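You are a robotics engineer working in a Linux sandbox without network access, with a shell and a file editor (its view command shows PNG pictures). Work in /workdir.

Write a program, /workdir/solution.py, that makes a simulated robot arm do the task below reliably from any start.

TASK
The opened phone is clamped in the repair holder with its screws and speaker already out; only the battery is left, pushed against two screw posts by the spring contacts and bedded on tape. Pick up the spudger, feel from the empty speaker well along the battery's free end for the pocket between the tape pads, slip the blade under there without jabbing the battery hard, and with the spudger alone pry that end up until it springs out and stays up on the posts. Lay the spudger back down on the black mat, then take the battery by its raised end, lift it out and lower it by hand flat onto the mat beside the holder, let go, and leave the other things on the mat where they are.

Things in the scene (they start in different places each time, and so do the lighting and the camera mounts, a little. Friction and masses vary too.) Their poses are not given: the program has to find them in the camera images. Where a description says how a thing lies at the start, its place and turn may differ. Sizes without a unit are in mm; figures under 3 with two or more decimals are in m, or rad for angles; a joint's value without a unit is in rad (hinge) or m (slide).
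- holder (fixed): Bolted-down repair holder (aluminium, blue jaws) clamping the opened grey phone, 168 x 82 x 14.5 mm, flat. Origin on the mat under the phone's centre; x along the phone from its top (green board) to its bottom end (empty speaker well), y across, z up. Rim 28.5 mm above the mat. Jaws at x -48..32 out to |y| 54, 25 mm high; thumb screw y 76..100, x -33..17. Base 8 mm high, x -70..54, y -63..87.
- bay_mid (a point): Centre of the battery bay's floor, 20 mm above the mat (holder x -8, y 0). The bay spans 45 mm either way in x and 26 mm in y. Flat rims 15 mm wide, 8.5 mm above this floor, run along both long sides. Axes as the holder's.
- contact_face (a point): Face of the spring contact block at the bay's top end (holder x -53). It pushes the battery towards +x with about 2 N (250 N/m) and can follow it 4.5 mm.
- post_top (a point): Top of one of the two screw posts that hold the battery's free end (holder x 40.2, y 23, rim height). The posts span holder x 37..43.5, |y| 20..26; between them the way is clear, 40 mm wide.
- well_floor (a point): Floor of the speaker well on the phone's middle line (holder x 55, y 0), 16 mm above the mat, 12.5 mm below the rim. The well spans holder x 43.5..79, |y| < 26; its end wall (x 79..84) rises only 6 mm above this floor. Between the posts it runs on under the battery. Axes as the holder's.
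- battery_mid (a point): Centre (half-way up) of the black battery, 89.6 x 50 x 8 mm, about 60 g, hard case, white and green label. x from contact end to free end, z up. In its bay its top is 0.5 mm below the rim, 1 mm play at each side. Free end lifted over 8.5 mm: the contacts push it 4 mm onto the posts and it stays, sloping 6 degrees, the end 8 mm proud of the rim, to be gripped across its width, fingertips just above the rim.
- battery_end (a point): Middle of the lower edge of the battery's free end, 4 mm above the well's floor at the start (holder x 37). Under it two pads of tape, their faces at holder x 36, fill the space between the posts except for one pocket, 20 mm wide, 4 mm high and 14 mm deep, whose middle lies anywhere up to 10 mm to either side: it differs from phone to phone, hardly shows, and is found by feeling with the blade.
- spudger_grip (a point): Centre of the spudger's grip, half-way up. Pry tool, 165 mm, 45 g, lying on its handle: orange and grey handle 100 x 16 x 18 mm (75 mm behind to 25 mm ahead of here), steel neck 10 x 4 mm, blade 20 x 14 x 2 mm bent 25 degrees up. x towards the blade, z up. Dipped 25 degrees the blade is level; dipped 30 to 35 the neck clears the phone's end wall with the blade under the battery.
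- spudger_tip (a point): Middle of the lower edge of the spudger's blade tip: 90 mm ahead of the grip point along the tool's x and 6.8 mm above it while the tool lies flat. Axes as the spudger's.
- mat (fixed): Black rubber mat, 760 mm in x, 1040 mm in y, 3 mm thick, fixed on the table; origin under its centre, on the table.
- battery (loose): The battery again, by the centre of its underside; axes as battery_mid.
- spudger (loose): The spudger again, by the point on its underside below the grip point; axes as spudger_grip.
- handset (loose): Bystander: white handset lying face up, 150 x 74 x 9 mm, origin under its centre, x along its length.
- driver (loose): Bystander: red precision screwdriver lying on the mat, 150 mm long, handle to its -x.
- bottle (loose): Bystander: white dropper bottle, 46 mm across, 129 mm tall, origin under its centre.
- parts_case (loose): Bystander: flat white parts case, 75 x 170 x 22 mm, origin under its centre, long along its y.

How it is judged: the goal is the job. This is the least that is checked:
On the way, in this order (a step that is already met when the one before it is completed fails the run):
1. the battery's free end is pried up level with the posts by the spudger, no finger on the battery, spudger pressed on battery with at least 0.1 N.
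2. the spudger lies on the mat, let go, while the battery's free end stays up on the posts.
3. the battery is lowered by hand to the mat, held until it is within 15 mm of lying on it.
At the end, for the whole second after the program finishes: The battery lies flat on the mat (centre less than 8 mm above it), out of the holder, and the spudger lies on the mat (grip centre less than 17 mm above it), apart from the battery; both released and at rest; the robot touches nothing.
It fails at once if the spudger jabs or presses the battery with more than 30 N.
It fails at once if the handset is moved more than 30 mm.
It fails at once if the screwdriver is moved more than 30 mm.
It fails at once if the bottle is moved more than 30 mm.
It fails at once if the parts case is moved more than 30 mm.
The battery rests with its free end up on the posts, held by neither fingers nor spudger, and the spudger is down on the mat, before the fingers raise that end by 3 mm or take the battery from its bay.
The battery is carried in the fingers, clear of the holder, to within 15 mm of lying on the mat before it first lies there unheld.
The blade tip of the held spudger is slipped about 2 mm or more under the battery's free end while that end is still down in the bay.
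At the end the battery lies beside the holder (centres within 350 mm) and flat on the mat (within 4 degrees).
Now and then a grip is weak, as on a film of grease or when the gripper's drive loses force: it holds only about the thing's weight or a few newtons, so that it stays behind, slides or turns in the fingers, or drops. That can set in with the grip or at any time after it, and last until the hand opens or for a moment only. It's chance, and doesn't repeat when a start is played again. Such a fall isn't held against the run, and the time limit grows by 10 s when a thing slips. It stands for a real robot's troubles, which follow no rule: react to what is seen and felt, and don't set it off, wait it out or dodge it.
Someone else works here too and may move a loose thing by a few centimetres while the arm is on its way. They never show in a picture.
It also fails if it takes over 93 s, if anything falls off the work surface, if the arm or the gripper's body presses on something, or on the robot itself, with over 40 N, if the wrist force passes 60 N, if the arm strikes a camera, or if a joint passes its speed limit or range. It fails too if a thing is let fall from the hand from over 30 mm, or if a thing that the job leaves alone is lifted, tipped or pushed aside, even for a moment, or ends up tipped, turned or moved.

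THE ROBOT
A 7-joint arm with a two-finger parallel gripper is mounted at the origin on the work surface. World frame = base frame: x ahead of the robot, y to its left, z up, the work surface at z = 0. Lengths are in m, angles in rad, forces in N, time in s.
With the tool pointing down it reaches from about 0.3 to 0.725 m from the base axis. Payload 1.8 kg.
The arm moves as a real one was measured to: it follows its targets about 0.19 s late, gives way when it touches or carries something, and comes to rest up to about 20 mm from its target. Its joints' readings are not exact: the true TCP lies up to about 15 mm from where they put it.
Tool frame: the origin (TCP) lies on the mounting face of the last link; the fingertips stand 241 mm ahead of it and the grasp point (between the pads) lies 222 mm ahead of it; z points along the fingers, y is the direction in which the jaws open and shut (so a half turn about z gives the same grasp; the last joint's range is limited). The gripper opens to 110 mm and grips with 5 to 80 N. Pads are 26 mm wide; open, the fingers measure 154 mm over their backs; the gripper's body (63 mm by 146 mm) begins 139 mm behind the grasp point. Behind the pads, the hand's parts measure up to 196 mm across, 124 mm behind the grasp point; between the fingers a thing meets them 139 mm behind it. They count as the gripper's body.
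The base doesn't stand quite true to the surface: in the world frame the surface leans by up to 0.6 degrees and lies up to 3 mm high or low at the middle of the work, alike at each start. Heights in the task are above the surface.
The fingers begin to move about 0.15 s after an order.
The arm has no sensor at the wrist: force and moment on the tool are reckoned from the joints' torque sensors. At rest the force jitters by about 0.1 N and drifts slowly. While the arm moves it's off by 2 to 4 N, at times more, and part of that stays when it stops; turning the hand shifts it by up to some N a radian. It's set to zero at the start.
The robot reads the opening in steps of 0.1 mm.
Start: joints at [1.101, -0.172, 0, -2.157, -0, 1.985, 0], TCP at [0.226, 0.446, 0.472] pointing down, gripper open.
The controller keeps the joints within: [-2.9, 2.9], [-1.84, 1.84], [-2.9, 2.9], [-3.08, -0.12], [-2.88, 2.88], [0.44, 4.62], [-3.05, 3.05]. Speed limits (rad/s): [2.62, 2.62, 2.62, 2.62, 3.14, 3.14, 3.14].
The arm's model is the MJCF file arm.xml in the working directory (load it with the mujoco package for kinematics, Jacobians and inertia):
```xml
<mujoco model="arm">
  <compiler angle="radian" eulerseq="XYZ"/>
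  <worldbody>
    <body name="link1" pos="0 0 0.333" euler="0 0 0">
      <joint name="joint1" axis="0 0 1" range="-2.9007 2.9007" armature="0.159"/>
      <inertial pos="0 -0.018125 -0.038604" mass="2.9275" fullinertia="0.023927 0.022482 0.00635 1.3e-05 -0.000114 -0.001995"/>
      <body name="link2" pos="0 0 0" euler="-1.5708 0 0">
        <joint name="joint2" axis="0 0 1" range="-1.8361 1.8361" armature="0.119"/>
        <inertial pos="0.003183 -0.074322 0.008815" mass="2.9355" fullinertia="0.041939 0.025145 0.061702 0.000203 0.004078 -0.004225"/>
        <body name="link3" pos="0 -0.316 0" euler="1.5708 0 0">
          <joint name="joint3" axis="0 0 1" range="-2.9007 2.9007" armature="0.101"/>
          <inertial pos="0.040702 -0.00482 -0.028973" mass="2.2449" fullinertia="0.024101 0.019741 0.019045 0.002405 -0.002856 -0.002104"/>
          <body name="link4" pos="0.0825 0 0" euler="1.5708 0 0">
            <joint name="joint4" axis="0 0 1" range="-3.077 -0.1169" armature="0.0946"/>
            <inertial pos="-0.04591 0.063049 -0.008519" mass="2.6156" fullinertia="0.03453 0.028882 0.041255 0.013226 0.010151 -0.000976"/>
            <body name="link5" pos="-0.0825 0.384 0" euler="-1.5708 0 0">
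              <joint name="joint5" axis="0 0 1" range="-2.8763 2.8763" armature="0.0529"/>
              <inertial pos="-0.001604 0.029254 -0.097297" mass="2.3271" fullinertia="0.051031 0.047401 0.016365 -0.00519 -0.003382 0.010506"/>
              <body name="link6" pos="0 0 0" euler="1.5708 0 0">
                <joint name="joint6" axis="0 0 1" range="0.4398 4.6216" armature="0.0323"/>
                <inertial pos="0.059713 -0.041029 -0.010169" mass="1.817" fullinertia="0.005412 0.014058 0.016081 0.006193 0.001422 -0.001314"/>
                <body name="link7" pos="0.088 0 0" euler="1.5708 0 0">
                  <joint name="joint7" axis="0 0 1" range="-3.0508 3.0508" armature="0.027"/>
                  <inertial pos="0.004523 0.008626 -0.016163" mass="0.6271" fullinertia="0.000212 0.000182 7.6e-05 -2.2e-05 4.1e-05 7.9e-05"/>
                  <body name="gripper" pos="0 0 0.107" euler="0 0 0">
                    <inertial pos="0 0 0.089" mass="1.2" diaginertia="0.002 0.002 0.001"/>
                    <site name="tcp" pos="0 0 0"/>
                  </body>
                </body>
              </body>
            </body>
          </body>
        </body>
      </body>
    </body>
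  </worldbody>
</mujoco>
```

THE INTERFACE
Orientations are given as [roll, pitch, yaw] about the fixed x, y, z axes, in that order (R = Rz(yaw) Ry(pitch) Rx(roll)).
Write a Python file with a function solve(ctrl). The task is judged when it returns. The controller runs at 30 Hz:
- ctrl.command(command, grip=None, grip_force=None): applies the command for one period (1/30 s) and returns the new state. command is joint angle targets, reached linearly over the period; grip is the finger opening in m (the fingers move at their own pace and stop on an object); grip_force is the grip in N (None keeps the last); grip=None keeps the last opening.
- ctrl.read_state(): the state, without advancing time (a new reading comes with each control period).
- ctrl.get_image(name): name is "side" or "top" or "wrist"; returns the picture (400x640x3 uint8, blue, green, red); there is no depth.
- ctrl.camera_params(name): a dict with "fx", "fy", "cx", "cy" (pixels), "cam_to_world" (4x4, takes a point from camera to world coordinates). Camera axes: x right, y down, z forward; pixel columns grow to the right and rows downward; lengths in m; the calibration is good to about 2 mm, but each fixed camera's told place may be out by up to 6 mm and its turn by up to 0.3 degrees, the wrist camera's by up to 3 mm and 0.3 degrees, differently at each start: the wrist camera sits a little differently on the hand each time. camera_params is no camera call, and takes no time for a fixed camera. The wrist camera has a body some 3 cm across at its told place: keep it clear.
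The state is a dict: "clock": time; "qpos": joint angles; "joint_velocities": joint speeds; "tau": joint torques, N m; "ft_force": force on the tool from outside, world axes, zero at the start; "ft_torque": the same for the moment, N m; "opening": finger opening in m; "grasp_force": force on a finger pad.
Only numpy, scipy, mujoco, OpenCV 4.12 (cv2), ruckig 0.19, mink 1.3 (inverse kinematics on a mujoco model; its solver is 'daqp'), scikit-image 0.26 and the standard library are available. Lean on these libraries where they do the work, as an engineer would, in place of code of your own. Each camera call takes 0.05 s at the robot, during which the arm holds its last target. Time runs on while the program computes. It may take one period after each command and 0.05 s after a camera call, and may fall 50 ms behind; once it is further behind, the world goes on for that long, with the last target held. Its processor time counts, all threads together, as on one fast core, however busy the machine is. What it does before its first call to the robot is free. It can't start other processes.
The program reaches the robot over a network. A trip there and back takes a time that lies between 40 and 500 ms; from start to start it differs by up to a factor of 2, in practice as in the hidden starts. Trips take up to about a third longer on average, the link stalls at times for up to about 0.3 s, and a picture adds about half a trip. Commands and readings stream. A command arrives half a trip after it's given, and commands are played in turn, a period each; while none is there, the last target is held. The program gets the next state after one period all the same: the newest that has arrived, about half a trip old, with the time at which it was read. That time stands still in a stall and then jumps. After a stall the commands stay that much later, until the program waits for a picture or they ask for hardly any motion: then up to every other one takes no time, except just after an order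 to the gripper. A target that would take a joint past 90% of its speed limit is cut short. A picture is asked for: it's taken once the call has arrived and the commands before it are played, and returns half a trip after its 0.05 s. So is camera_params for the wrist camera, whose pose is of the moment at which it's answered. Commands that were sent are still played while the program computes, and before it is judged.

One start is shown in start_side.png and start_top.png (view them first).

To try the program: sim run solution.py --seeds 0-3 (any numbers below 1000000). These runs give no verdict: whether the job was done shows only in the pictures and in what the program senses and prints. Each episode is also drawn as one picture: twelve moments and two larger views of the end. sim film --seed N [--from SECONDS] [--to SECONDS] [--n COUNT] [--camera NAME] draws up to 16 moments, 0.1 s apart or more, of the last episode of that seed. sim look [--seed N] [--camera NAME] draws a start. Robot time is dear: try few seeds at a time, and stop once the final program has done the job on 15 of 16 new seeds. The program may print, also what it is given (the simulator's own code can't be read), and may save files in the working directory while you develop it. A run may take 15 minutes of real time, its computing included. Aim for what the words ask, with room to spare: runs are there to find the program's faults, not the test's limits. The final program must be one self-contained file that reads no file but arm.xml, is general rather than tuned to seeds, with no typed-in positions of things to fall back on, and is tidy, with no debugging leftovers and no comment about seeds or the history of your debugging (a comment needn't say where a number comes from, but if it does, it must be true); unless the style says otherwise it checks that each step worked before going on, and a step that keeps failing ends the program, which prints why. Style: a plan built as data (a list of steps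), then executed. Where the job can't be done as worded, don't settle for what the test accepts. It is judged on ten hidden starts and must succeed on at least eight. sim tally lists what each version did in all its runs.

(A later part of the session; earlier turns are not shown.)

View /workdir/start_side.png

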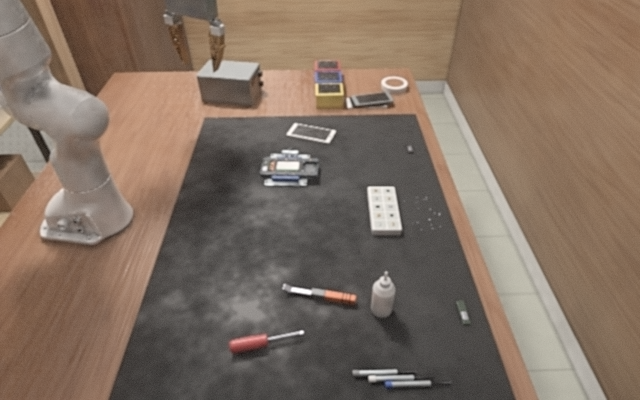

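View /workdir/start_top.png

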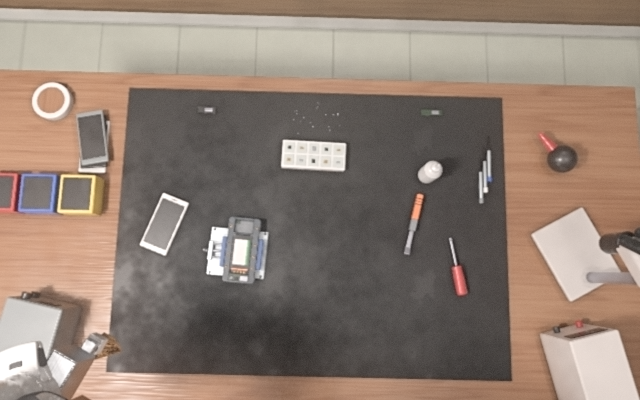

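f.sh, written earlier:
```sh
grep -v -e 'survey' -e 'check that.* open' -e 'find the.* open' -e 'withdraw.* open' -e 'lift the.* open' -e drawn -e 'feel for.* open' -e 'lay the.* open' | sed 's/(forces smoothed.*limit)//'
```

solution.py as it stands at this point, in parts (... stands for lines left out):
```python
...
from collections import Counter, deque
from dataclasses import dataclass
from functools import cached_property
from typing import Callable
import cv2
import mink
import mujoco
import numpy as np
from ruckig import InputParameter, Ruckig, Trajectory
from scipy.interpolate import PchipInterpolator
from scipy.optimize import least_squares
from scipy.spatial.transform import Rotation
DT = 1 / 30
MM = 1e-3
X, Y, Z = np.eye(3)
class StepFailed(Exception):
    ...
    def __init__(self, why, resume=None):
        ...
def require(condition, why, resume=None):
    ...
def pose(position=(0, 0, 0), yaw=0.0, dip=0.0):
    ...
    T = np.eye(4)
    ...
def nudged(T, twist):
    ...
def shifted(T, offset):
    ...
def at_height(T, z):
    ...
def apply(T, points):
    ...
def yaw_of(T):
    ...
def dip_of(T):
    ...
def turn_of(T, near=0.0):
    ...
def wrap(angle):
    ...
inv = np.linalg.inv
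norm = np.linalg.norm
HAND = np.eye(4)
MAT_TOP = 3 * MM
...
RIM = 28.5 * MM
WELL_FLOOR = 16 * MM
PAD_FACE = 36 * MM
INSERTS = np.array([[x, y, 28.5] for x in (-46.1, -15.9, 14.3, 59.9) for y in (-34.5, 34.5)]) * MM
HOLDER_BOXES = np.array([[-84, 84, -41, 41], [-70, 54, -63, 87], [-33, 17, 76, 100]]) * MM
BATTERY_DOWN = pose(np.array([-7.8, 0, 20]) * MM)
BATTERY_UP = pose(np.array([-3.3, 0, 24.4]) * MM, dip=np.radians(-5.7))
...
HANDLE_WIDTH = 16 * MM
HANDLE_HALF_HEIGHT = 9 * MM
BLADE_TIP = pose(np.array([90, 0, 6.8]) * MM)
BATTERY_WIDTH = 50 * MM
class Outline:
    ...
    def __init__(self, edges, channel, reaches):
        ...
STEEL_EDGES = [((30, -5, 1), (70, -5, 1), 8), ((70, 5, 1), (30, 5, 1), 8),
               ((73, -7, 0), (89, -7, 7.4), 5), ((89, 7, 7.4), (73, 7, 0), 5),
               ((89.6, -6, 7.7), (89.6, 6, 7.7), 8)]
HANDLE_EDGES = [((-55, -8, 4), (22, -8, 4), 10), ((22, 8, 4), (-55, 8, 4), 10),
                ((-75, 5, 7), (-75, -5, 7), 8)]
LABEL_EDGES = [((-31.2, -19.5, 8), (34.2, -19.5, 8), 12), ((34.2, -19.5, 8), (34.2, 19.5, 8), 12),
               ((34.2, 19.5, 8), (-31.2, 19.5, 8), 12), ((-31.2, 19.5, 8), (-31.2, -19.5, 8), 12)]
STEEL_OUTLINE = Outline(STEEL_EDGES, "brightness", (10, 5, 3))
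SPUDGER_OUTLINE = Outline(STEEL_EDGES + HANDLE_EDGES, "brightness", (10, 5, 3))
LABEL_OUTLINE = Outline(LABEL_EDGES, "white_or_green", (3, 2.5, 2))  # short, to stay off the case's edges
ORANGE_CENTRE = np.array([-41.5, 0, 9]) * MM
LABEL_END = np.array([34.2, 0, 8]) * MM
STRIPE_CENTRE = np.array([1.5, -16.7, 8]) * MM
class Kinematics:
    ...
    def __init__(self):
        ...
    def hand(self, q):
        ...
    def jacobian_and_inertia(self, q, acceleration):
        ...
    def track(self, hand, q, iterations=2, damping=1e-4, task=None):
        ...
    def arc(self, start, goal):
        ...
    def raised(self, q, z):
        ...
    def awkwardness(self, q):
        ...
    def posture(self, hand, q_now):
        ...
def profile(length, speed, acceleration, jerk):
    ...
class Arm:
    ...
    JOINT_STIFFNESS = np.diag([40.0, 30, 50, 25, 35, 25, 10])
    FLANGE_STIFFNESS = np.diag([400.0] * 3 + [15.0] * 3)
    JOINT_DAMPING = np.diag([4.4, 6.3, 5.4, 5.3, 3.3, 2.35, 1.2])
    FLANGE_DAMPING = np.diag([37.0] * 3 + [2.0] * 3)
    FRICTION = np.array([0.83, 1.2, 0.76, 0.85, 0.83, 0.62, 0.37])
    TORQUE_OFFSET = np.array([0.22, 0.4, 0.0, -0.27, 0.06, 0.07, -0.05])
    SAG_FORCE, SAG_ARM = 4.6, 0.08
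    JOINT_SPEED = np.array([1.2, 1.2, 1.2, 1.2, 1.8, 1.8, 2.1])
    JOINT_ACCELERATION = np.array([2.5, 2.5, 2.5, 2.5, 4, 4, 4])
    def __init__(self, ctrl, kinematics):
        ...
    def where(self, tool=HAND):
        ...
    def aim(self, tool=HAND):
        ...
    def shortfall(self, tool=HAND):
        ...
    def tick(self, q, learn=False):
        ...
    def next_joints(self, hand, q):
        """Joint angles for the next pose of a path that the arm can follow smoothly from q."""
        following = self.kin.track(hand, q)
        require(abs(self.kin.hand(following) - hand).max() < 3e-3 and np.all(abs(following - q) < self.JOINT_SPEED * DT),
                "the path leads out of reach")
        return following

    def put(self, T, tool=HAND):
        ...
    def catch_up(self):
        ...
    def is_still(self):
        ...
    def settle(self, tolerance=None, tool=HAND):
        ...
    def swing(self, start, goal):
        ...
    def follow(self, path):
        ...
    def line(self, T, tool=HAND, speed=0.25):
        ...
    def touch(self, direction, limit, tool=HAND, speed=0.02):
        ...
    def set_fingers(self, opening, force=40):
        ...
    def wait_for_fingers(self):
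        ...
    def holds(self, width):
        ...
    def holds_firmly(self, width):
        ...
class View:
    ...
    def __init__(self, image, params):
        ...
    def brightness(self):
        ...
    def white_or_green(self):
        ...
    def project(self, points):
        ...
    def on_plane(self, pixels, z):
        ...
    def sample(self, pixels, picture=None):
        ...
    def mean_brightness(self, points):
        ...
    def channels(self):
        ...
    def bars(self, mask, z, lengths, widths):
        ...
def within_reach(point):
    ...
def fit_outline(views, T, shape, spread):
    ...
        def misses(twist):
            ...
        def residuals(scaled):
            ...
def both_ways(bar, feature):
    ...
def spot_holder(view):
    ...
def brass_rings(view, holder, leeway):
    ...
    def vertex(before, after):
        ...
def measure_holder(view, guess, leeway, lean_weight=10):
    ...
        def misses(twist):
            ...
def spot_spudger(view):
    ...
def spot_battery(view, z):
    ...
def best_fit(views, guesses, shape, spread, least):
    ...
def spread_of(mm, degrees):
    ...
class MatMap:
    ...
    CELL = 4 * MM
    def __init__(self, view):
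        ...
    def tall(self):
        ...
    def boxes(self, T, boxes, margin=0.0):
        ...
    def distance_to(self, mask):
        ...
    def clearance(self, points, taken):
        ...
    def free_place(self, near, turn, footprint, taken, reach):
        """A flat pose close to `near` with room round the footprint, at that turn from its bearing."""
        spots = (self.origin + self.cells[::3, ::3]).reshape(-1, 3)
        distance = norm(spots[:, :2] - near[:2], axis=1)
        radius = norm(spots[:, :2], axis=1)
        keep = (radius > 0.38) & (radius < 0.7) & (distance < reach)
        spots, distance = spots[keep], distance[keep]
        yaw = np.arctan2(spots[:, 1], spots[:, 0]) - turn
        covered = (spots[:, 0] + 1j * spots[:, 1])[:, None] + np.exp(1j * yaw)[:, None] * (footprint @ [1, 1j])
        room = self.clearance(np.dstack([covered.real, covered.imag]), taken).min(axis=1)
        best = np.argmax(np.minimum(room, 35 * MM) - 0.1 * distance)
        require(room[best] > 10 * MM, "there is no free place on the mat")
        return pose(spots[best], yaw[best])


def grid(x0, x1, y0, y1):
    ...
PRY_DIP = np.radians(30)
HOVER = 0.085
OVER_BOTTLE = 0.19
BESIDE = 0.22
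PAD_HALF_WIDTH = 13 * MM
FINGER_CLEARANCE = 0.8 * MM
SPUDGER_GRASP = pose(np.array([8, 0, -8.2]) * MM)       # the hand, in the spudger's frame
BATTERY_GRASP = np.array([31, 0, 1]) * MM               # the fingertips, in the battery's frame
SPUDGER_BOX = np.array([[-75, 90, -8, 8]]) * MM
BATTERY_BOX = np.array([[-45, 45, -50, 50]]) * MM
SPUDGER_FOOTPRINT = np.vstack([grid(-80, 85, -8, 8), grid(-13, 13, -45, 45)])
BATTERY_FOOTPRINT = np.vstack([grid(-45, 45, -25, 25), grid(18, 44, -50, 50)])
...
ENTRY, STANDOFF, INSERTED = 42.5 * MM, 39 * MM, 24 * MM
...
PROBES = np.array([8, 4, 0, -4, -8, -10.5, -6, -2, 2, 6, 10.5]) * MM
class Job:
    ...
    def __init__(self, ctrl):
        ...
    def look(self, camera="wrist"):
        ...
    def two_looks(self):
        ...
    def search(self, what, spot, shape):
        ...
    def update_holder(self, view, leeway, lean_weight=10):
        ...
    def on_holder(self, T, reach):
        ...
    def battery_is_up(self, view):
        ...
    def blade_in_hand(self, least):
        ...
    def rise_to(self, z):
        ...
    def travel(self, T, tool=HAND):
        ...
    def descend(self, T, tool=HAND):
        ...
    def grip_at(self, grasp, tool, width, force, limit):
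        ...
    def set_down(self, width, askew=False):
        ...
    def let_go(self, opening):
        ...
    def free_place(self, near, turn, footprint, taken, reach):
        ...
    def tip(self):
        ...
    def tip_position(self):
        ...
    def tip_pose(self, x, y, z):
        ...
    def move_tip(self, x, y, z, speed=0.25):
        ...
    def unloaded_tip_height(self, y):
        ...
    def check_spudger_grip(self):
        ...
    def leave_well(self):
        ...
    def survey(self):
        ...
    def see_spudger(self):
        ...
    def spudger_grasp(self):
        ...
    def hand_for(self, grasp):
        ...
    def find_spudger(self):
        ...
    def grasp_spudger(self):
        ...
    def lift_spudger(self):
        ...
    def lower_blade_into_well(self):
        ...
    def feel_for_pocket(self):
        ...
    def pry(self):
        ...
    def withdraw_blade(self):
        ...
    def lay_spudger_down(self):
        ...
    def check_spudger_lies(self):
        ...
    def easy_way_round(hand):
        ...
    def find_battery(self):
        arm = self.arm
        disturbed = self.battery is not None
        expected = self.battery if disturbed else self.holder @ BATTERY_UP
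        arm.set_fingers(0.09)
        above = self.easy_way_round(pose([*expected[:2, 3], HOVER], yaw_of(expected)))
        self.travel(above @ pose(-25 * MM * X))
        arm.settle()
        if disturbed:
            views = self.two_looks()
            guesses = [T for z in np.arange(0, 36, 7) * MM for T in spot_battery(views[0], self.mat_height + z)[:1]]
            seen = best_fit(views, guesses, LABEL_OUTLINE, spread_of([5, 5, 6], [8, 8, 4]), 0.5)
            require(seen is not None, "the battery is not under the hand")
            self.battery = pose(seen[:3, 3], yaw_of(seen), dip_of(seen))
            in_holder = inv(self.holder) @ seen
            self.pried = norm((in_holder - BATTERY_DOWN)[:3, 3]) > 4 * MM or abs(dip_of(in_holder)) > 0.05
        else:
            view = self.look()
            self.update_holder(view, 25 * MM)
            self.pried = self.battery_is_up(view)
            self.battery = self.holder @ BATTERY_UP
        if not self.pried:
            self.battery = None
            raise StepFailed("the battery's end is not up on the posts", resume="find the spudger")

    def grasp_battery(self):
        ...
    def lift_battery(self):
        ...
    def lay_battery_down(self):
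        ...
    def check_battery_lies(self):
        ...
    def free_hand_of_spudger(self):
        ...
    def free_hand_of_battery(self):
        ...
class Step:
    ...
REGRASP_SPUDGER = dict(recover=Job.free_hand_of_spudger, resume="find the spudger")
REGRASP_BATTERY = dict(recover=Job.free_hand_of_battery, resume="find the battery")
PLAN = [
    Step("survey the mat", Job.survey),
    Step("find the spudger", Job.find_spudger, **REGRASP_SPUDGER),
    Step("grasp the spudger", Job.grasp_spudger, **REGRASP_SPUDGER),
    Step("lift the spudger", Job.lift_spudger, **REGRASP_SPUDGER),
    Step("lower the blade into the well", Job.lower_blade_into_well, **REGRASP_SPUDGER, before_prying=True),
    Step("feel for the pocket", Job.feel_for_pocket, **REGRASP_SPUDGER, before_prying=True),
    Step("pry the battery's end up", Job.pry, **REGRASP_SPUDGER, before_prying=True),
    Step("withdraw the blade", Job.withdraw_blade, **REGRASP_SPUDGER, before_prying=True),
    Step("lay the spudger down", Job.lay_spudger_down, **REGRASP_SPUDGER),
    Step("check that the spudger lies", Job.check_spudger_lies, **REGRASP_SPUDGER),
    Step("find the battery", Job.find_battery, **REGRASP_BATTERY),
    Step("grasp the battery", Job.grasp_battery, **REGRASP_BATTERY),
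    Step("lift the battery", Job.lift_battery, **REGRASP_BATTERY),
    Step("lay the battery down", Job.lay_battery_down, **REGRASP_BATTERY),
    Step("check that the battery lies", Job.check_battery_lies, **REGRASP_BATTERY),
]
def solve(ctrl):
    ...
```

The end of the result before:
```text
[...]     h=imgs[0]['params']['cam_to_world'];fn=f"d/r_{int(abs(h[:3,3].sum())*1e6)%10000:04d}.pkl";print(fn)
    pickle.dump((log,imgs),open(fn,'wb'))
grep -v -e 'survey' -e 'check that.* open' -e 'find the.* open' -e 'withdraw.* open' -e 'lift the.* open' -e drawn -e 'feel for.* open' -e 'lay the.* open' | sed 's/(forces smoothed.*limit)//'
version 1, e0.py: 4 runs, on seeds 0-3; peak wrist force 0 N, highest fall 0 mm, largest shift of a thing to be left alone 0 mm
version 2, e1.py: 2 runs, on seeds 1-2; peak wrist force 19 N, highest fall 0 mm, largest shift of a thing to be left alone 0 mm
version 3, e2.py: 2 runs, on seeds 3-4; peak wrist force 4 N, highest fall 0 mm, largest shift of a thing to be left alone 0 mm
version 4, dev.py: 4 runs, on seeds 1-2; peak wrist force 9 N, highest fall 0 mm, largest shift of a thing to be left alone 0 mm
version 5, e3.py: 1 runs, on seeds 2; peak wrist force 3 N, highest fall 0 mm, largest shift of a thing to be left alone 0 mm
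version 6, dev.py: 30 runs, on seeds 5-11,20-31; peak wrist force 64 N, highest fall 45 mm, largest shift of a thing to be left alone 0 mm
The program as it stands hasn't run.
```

```bash
cd /workdir; sed -n 750,795p solution.py; echo ......; sed -n 1098,1200p solution.py
```

```bash
cd /workdir; sim run dev.py --seeds 28-29 | bash f.sh
```

```text
        seen = best_fit([view], [hand @ self.held], STEEL_OUTLINE, spread_of([5, 4, 0.3], [0.1, 0.3, 1]), least)
        return None if seen is None else inv(hand) @ seen

    # -- shared moves

    def rise_to(self, z):
        if self.arm.aim()[2, 3] < z - 2 * MM:
            self.arm.line(at_height(self.arm.aim(), z))

    def travel(self, T, tool=HAND):
        """Swings to T; high up if the way would lead low over the mat or close by the bottle."""
        arm = self.arm
        goal = arm.kin.posture(T @ inv(tool), arm.ref)
        require(goal is not None, "the place is out of reach")
        path = arm.swing(arm.ref, goal)
        reach = np.c_[SPUDGER_FOOTPRINT, np.zeros(len(SPUDGER_FOOTPRINT))]
        swept = np.array([apply(arm.kin.hand(q), reach) for q in path[::3] + [arm.ref]])
        by_bottle = (self.map.clearance(swept, self.map.tall()) < 30 * MM) & (swept[..., 2] < 0.15)
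        if by_bottle.any() or swept[..., 2].min() < 0.045:
            first, last = (arm.kin.raised(q, OVER_BOTTLE) for q in (arm.ref, goal))
            path = arm.swing(arm.ref, first) + arm.swing(first, last) + arm.swing(last, goal)
        arm.follow(path)

    def descend(self, T, tool=HAND):
        """Goes straight down to T, after turning above it if the turn is a large one."""
        if abs(wrap(yaw_of(T) - yaw_of(self.arm.aim(tool)))) > 0.2 or abs(dip_of(T) - dip_of(self.arm.aim(tool))) > 0.1:
            self.rise_to(HOVER)
            self.travel(at_height(T, HOVER), tool)
        self.arm.line(T, tool)

    def grip_at(self, grasp, tool, width, force, limit):
        """Feels down for what lies under the fingertips, then closes them just clear of it."""
        arm = self.arm
        arm.line(shifted(grasp, 6 * MM * Z), tool)
        if arm.touch(-Z, 6 * MM + limit, tool):
            arm.line(at_height(grasp, arm.where(tool)[2, 3] + FINGER_CLEARANCE), tool)
        arm.settle(0.6 * MM, tool)
        arm.set_fingers(0.0, force)
        arm.wait_for_fingers()
        require(arm.holds_firmly(width), "the fingers have no firm grip")

    def set_down(self, width, askew=False):
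        """Lowers the hand until the thing in it lies on the mat, and lets go; returns the thing's pose."""
        arm = self.arm
        if not askew:
            arm.line(at_height(arm.aim(), self.mat_height + 13 * MM))
......
        self.battery = self.set_down(BATTERY_WIDTH)

    def check_battery_lies(self):
        self.arm.settle()
        view = self.look()
        seen = best_fit([view], [self.battery] + spot_battery(view, self.mat_height), LABEL_OUTLINE,
                        spread_of([5, 5, 4], [1, 1, 4]), 0.5)
        require(seen is not None, "the battery is not seen lying flat where it was laid")
        self.battery = seen
        require(not self.on_holder(seen, 45 * MM), "the battery is not clear of the holder")

    # -- recoveries: each leaves the hand empty and raised

    def free_hand_of_spudger(self):
        arm = self.arm
        if self.held is not None and arm.holds(HANDLE_WIDTH):
            if self.holder_measured:
                self.leave_well()
            try:
                return self.lay_spudger_down()
            except StepFailed:
                if arm.holds(HANDLE_WIDTH):
                    raise
        if self.held is not None:
            self.spudger = None
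        self.let_go(0.045)

    def free_hand_of_battery(self):
        arm = self.arm
        if self.held is not None and arm.holds(BATTERY_WIDTH):
            arm.line(at_height(self.battery_source, max(arm.aim()[2, 3], self.battery_source[2, 3] + 10 * MM)))
            arm.line(shifted(self.battery_source, 2 * MM * (Z + self.battery[:3, 0])), speed=0.05)
            arm.line(self.battery_source)
        self.let_go(0.066)
        self.battery = self.search("battery", lambda view: spot_battery(view, self.mat_height + 10 * MM), LABEL_OUTLINE)


# ---------------------------------------------------------------- the plan

@dataclass(frozen=True)
class Step:
    name: str
    action: Callable[[Job], None]
    recover: Callable[[Job], None] = None   # run after a failure
    resume: str = None                      # the step to go on with then; None repeats this one
    before_prying: bool = False             # left out once the battery's end is up
    tries: int = 3


REGRASP_SPUDGER = dict(recover=Job.free_hand_of_spudger, resume="find the spudger")
REGRASP_BATTERY = dict(recover=Job.free_hand_of_battery, resume="find the battery")

PLAN = [
    Step("survey the mat", Job.survey),
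    Step("find the spudger", Job.find_spudger, **REGRASP_SPUDGER),
    Step("grasp the spudger", Job.grasp_spudger, **REGRASP_SPUDGER),
    Step("lift the spudger", Job.lift_spudger, **REGRASP_SPUDGER),
    Step("lower the blade into the well", Job.lower_blade_into_well, **REGRASP_SPUDGER, before_prying=True),
    Step("feel for the pocket", Job.feel_for_pocket, **REGRASP_SPUDGER, before_prying=True),
    Step("pry the battery's end up", Job.pry, **REGRASP_SPUDGER, before_prying=True),
    Step("withdraw the blade", Job.withdraw_blade, **REGRASP_SPUDGER, before_prying=True),
    Step("lay the spudger down", Job.lay_spudger_down, **REGRASP_SPUDGER),
    Step("check that the spudger lies", Job.check_spudger_lies, **REGRASP_SPUDGER),
    Step("find the battery", Job.find_battery, **REGRASP_BATTERY),
    Step("grasp the battery", Job.grasp_battery, **REGRASP_BATTERY),
    Step("lift the battery", Job.lift_battery, **REGRASP_BATTERY),
    Step("lay the battery down", Job.lay_battery_down, **REGRASP_BATTERY),
    Step("check that the battery lies", Job.check_battery_lies, **REGRASP_BATTERY),
]


def solve(ctrl):
    job = Job(ctrl)
    names = [step.name for step in PLAN]
    failures = Counter()
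    index = 0
    while index < len(PLAN):
        step = PLAN[index]
        try:
            if not (step.before_prying and job.pried):
                step.action(job)
            index += 1
        except StepFailed as failure:
            failures[step.name] += 1
            print(f"{job.arm.state['clock']:.1f} s, {step.name}: {failure}")
            try:
                if step.recover and not failure.resume:
                    step.recover(job)
                require(failures[step.name] < step.tries, f"it failed {step.tries} times")
            except StepFailed as reason:
                print(f"Giving up at '{step.name}': {reason}")
                return
            index = names.index(failure.resume or step.resume or step.name)
    print("Done: the battery and the spudger lie on the mat.")
```

```text
seed 28: ran (56.33 s, 0.53 s of it while the program computed)
  peaks : {'wrist_N': 6.06, 'joint_speed': 0.65}
  printed:
      7.4 grasp the spudger open 13.1 gf 80 tip [ 106.7 -217.3   20.1] held [-8.   0.   8.2]
     17.1 lower the blade into the well open 13.1 gf 80 tip [45.2  8.3 15.8] held [-8.1 -0.2  3.4]
          probe [26.6  8.2 15.9]
          probe [23.   8.2 15.8]
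     21.0 pry the battery's end up open 13.1 gf 80 tip [24.6  7.9 27.8] held [-8.1 -0.2  3.4]
     36.8 grasp the battery open 45.6 gf 21 tip [85.6  0.  40.1] held [-31.1   0.5  -8.3]
    38.1 s, lift the battery: the grip on the battery has failed
     47.8 grasp the battery open 44.7 gf 30 tip [86.4 -0.8 41.5] held [-30.9   0.3  -7. ]
    Done: the battery and the spudger lie on the mat.
    d/r_8798.pkl
seed 29: ran (48.85 s, 0.32 s of it while the program computed)
  peaks : {'wrist_N': 6.65, 'joint_speed': 0.67}
  printed:
      7.9 grasp the spudger open 13.2 gf 80 tip [  72.9 -446.4   18.3] held [-8.   0.   8.2]
     16.2 lower the blade into the well open 13.2 gf 80 tip [44.   7.9 15.7] held [-6.8 -1.4  5.4]
          probe [33.5  8.  17.6]
          probe [33.3  4.4 17.6]
          probe [25.9  0.6 15.9]
          probe [22.3  0.7 15.9]
     23.7 pry the battery's end up open 13.2 gf 80 tip [24.5  0.4 28. ] held [-6.8 -1.4  5.4]
          fit lay the spudger down share 0.93/0.8
     40.1 grasp the battery open 47.2 gf 30 tip [85.6  0.  40.1] held [-30.7  -0.9  -5.7]
    Done: the battery and the spudger lie on the mat.
    d/r_5532.pkl
2 run
```

```bash
cd /workdir; ls -t pics | head -4; python -m pyflakes solution.py 2>&1 | head; awk 'length>120{print FILENAME": "FNR": "length}' solution.py
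cat > v12.py <<'E'
import pickle,glob,numpy as np
for f in sorted(glob.glob('d/r_*.pkl')):
    try:
        log,imgs=pickle.load(open(f,'rb'))
        s=[(i['tag'],i['spudger']) for i in imgs if i.get('spudger') is not None and i['tag'].split()[0] in('find','grasp','lift') and 'spudger' in i['tag']][:4]
        print(f,[ (t[:5],round(float(np.linalg.norm((T-s[0][1])[:2,3]))*1e3)) for t,T in s])
    except Exception as e: print(f,e)
E
python v12.py
```

```text
film_45_29.png
film_45_28.png
film_43_31.png
film_43_30.png
solution.py: 303: 121
d/r_0260.pkl [('find ', 0), ('grasp', 18), ('lift ', 16)]
d/r_0967.pkl [('find ', 0), ('grasp', 17), ('lift ', 14)]
d/r_1053.pkl [('find ', 0), ('grasp', 34), ('lift ', 32)]
d/r_1367.pkl [('find ', 0), ('grasp', 33), ('lift ', 32)]
d/r_1738.pkl [('find ', 0), ('grasp', 15), ('lift ', 14)]
d/r_3331.pkl [('find ', 0), ('grasp', 14), ('lift ', 13)]
d/r_5133.pkl [('find ', 0), ('grasp', 10), ('lift ', 9)]
d/r_5233.pkl [('find ', 0), ('grasp', 27), ('lift ', 29)]
d/r_5238.pkl [('find ', 0), ('grasp', 19), ('lift ', 20)]
d/r_5468.pkl [('find ', 0), ('grasp', 23), ('find ', 26), ('grasp', 21)]
d/r_5532.pkl [('find ', 0), ('grasp', 14), ('lift ', 13)]
d/r_6832.pkl [('find ', 0), ('grasp', 21), ('lift ', 21), ('find ', 501)]
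d/r_6868.pkl [('find ', 0), ('grasp', 16), ('lift ', 14), ('find ', 241)]
d/r_6981.pkl [('find ', 0), ('grasp', 15), ('lift ', 13)]
d/r_7748.pkl [('find ', 0), ('grasp', 20), ('lift ', 23)]
d/r_8375.pkl [('find ', 0), ('grasp', 15), ('lift ', 13)]
d/r_8541.pkl [('find ', 0), ('grasp', 21), ('lift ', 22), ('find ', 374)]
d/r_8633.pkl [('find ', 0), ('grasp', 15), ('lift ', 12)]
d/r_8747.pkl [('find ', 0), ('grasp', 12), ('lift ', 10)]
d/r_8798.pkl [('find ', 0), ('grasp', 18), ('lift ', 17)]
d/r_9187.pkl [('find ', 0), ('grasp', 17), ('lift ', 15)]
```

View /workdir/pics/film_45_28.png

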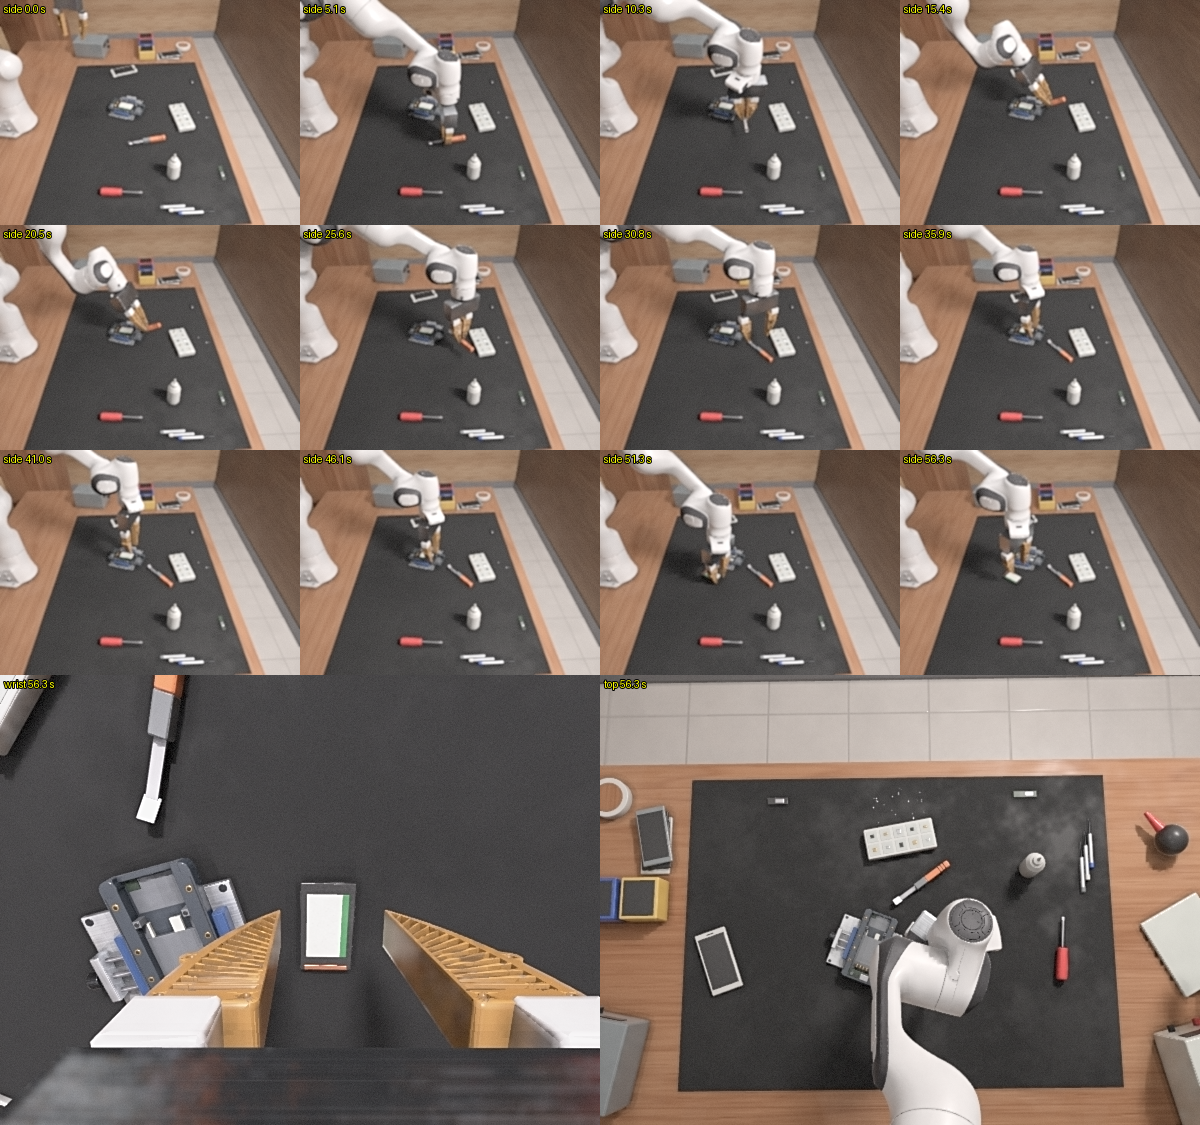

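```bash
cd /workdir; cat > x.py <<'E'
exec(open('ed.py').read())
rep('''        require(abs(self.kin.hand(following) - hand).max() < 3e-3 and np.all(abs(following - q) < self.JOINT_SPEED * DT),
                "the path leads out of reach")
''','''        reached = abs(self.kin.hand(following) - hand).max() < 3e-3
        require(reached and np.all(abs(following - q) < self.JOINT_SPEED * DT), "the path leads out of reach")
''')
rep('''        if self.held is not None and arm.holds(BATTERY_WIDTH):
            arm.line(at_height(self.battery_source''','''        put_back = self.held is not None and arm.holds(BATTERY_WIDTH)
        if put_back:
            arm.line(at_height(self.battery_source''')
rep('''        self.battery = self.search("battery", lambda view: spot_battery(view, self.mat_height + 10 * MM), LABEL_OUTLINE)
''','''        if not put_back:
            z = self.mat_height + 10 * MM
            self.battery = self.search("battery", lambda view: spot_battery(view, z), LABEL_OUTLINE)
''')
rep('''seen = best_fit(views, guesses, LABEL_OUTLINE, spread_of([5, 5, 6]''','''seen = best_fit(views, guesses + [expected], LABEL_OUTLINE, spread_of([5, 5, 6]''')
rep('np.minimum(room, 35 * MM)','np.minimum(room, 50 * MM)')
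save()
E
python x.py
python - <<'E'
import re,ast,collections
s=open('/workdir/solution.py').read()
t=ast.parse(s)
names=set()
for n in ast.walk(t):
    if isinstance(n,(ast.FunctionDef,ast.ClassDef)): names.add(n.name)
    if isinstance(n,ast.Name) and isinstance(n.ctx,ast.Store): names.add(n.id)
    if isinstance(n,ast.Attribute) and isinstance(n.ctx,ast.Store): names.add(n.attr)
    if isinstance(n,ast.alias): names.add((n.asname or n.name))
    if isinstance(n,ast.arg): names.add(n.arg)
print([n for n in names if len(re.findall(r'\b'+re.escape(n)+r'\b',s))<2])
E
awk 'length>120' solution.py; cat kt.py | head -60
```

```text
['max_acceleration', 'current_position', 'max_jerk', 'max_velocity', 'target_position']
from solution import *
import pickle,sys,time,collections
np.set_printoptions(precision=2,suppress=True,linewidth=160)
class C:
    def read_state(s): return dict(qpos=np.array([1.101,-.172,0,-2.157,0,1.985,0]))
L,I=pickle.load(open('d/r_0260.pkl','rb'));top=View(I[0]['image'],I[0]['params'])
rng=np.random.default_rng(int(sys.argv[1]));fails=collections.Counter();TT=[];HI=[];LO=[];kin=None
for n in range(int(sys.argv[2])):
    j=Job(C());a=j.arm;Q=[]
    def tick(q,learn=False): a.ref=q;a.state=dict(qpos=q);Q.append(q)
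    a.tick=tick;j.look=lambda c:top;j.survey();j.map.taken[:,50:250]&=(np.arange(225)>170)[:,None]|(np.arange(225)<18)[:,None]
    j.holder=pose([rng.uniform(.43,.68),rng.uniform(-.26,.26),.003],rng.uniform(-.5,.5))
    if n%2: j.holder=pose(j.holder[:3,3],np.clip(np.arctan2(j.holder[1,3],j.holder[0,3])+rng.uniform(-.2,.2),-.5,.5))
    p=[rng.uniform(.35,.67),rng.uniform(-.28,.28),.012];j.spudger=pose(p,rng.uniform(-3.14,3.14) if n%3 else np.arctan2(p[1],p[0])+np.pi+rng.uniform(-.3,.3));S0=j.spudger
    sw=a.swing;cnt=[]
    def swing(p,q):
        P=sw(p,q);H=np.array([min(apply(a.kin.hand(x),[[.082,0,.015],[-.083,0,0],[0,0,0]]),key=lambda v:v[2]) for x in [p]+P]);cnt.append((st,H));return P
    a.swing=swing
    try:
        st='find';g=j.spudger_grasp();j.travel(at_height(j.hand_for(g),HOVER))
        st='grasp';j.spudger=j.spudger@pose(rng.uniform(-.03,.03,3)*[1,1,0],rng.uniform(-.15,.15));g=j.spudger_grasp();j.descend(shifted(j.hand_for(g),.024*Z));a.line(shifted(j.hand_for(g),-.01*Z));j.held=inv(g);j.rise_to(.075)
        if abs(dip_of(g))>.01: fails['slant']+=1
        st='well';j.travel(j.tip_pose(-.005,0,.07),j.tip);j.holder=j.holder@pose(rng.uniform(-.02,.02,3)*[1,1,0],rng.uniform(-.04,.04));j.move_tip(ENTRY,.008,.04);j.move_tip(ENTRY,.008,.008,.06);j.move_tip(.02,-.01,.012,.03);j.move_tip(.02,-.01,.04,.03);j.move_tip(.052,0,.058);j.pried=True
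        st='lay';B=j.holder@BATTERY_UP;fb=j.free_place(B,turn_of(B),BATTERY_FOOTPRINT,False,BESIDE);pl=j.free_place(a.aim(),np.clip(turn_of(a.aim(),a.ref[6]),-2.3,2.3),SPUDGER_FOOTPRINT,j.map.boxes(fb,BATTERY_BOX),.5);j.travel(at_height(pl,.07)@inv(SPUDGER_GRASP),j.held);a.line(at_height(a.aim(),-.005));j.spudger=a.aim(j.held);j.rise_to(HOVER)
        st='bat';j.battery=B;j.travel(pose([*B[:2,3],HOVER],yaw_of(B))@pose(-.025*X));G=j.holder@pose([.028,.005,.03],rng.uniform(-.03,.03));j.descend(shifted(G,.022*Z));a.line(shifted(G,-.008*Z));a.line(G);j.held=inv(a.aim())@j.battery
        st='liftb';a.line(pose([*a.aim(j.held)[:2,3],.045],yaw_of(j.battery)),j.held)
        st='layb';B=a.aim(j.held);pl=j.free_place(B,turn_of(B),BATTERY_FOOTPRINT,j.map.boxes(j.spudger,SPUDGER_BOX),BESIDE);a.line(at_height(pl,.045),j.held);a.line(at_height(a.aim(),-.005));j.rise_to(HOVER)
        for nm in('find','well','lay','bat'):
            c=[h for t,h in cnt if t==nm]
            LO.append(c[0][:,2].min()-min(c[0][0,2],c[0][-1,2]))
            if len(c)==4: fails['high '+nm]+=1;HI.append([c[2][:,2].min(),norm(c[1][:,:2]-c[1][0,:2],axis=1).max(),norm(c[3][:,:2]-c[3][-1,:2],axis=1).max(),c[0][:,2].min()])
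        Q=np.array(Q);TT.append([len(Q)*DT,abs(Q[:,2]).max(),abs(Q[:,0]).max(),Q[:,3].min(),Q[:,5].max(),abs(Q[:,4]).max(),norm((pl-j.holder)[:2,3]),abs(np.diff(Q,2,axis=0)).max()/DT**2,abs(np.diff(Q,axis=0)/DT/Arm.JOINT_SPEED).max(),abs(Q[:,6]).max(),abs(Q[:,1]*np.sin(Q[:,2])).max()])
    except StepFailed as e:
        fails[st]+=1;print(st,e,'H',j.holder[:2,3],round(yaw_of(j.holder),2),'S',S0[:2,3],round(yaw_of(S0),2),a.ref)
print(fails);print(np.percentile(TT,[0,50,95,100],axis=0))
print(np.percentile(HI,[0,50,95,100],axis=0)*1e3)
print(np.percentile(LO,[0,1,5,50])*1e3)
```

```bash
cd /workdir; python kt.py 11 200 | tail -14; ls inject.py 2>&1; sim run solution.py --seeds 100-103
```

```text
well the path leads out of reach H [ 0.45 -0.01] -0.44 S [ 0.42 -0.11] 2.93 [-2.15  0.52  2.05 -2.74 -1.46  2.56 -1.63]
Counter({'high find': 30, 'high well': 13, 'high lay': 4, 'well': 1})
[[19.77  0.12  1.1  -2.86  2.66  0.52  0.15  4.    1.    2.3   0.02]
 [21.43  1.27  1.15 -2.49  2.79  1.5   0.16  5.04  1.    2.45  0.54]
 [30.56  2.01  2.05 -2.16  2.92  1.75  0.18  7.63  1.01  2.88  0.74]
 [37.37  2.22  2.44 -2.16  3.03  1.82  0.19 16.56  1.03  2.92  0.78]]
[[ 99.55   0.     0.38  24.76]
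 [189.99   0.    83.05  85.  ]
 [190.    83.05  83.1   85.  ]
 [190.    83.05  83.12  85.  ]]
[-48.24 -20.85  -2.47   0.  ]
ls: cannot access 'inject.py': No such file or directory
seed 100: ran (45.31 s, 0.33 s of it while the program computed)
  peaks (forces smoothed over 0.04 s; joint_speed as a share of its limit): {'wrist_N': 10.87, 'joint_speed': 0.66}
  printed:
    Done: the battery and the spudger lie on the mat.
seed 101: ran (68.88 s, 0.59 s of it while the program computed)
  peaks (forces smoothed over 0.04 s; joint_speed as a share of its limit): {'wrist_N': 6.94, 'joint_speed': 0.66}
  printed:
    42.3 s, grasp the battery: the fingers have no firm grip
    51.5 s, grasp the battery: the fingers have no firm grip
    Done: the battery and the spudger lie on the mat.
seed 102: ran (46.08 s, 0.37 s of it while the program computed)
  peaks (forces smoothed over 0.04 s; joint_speed as a share of its limit): {'wrist_N': 5.84, 'joint_speed': 0.65}; upsets: ['spudger was moved 26 mm at 1.3 s']
  printed:
    Done: the battery and the spudger lie on the mat.
seed 103: ran (59.99 s, 0.46 s of it while the program computed)
  peaks (forces smoothed over 0.04 s; joint_speed as a share of its limit): {'wrist_N': 7.09, 'joint_speed': 0.67}; upsets: ['spudger was moved 18 mm at 1.3 s']
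  printed:
    41.9 s, lift the battery: the grip on the battery has failed
    Done: the battery and the spudger lie on the mat.
seed 100 drawn, picture: /workdir/pics/film_49_100.png
seed 101 drawn, picture: /workdir/pics/film_49_101.png
seed 102 drawn, picture: /workdir/pics/film_49_102.png
seed 103 drawn, picture: /workdir/pics/film_49_103.png
4 run
```

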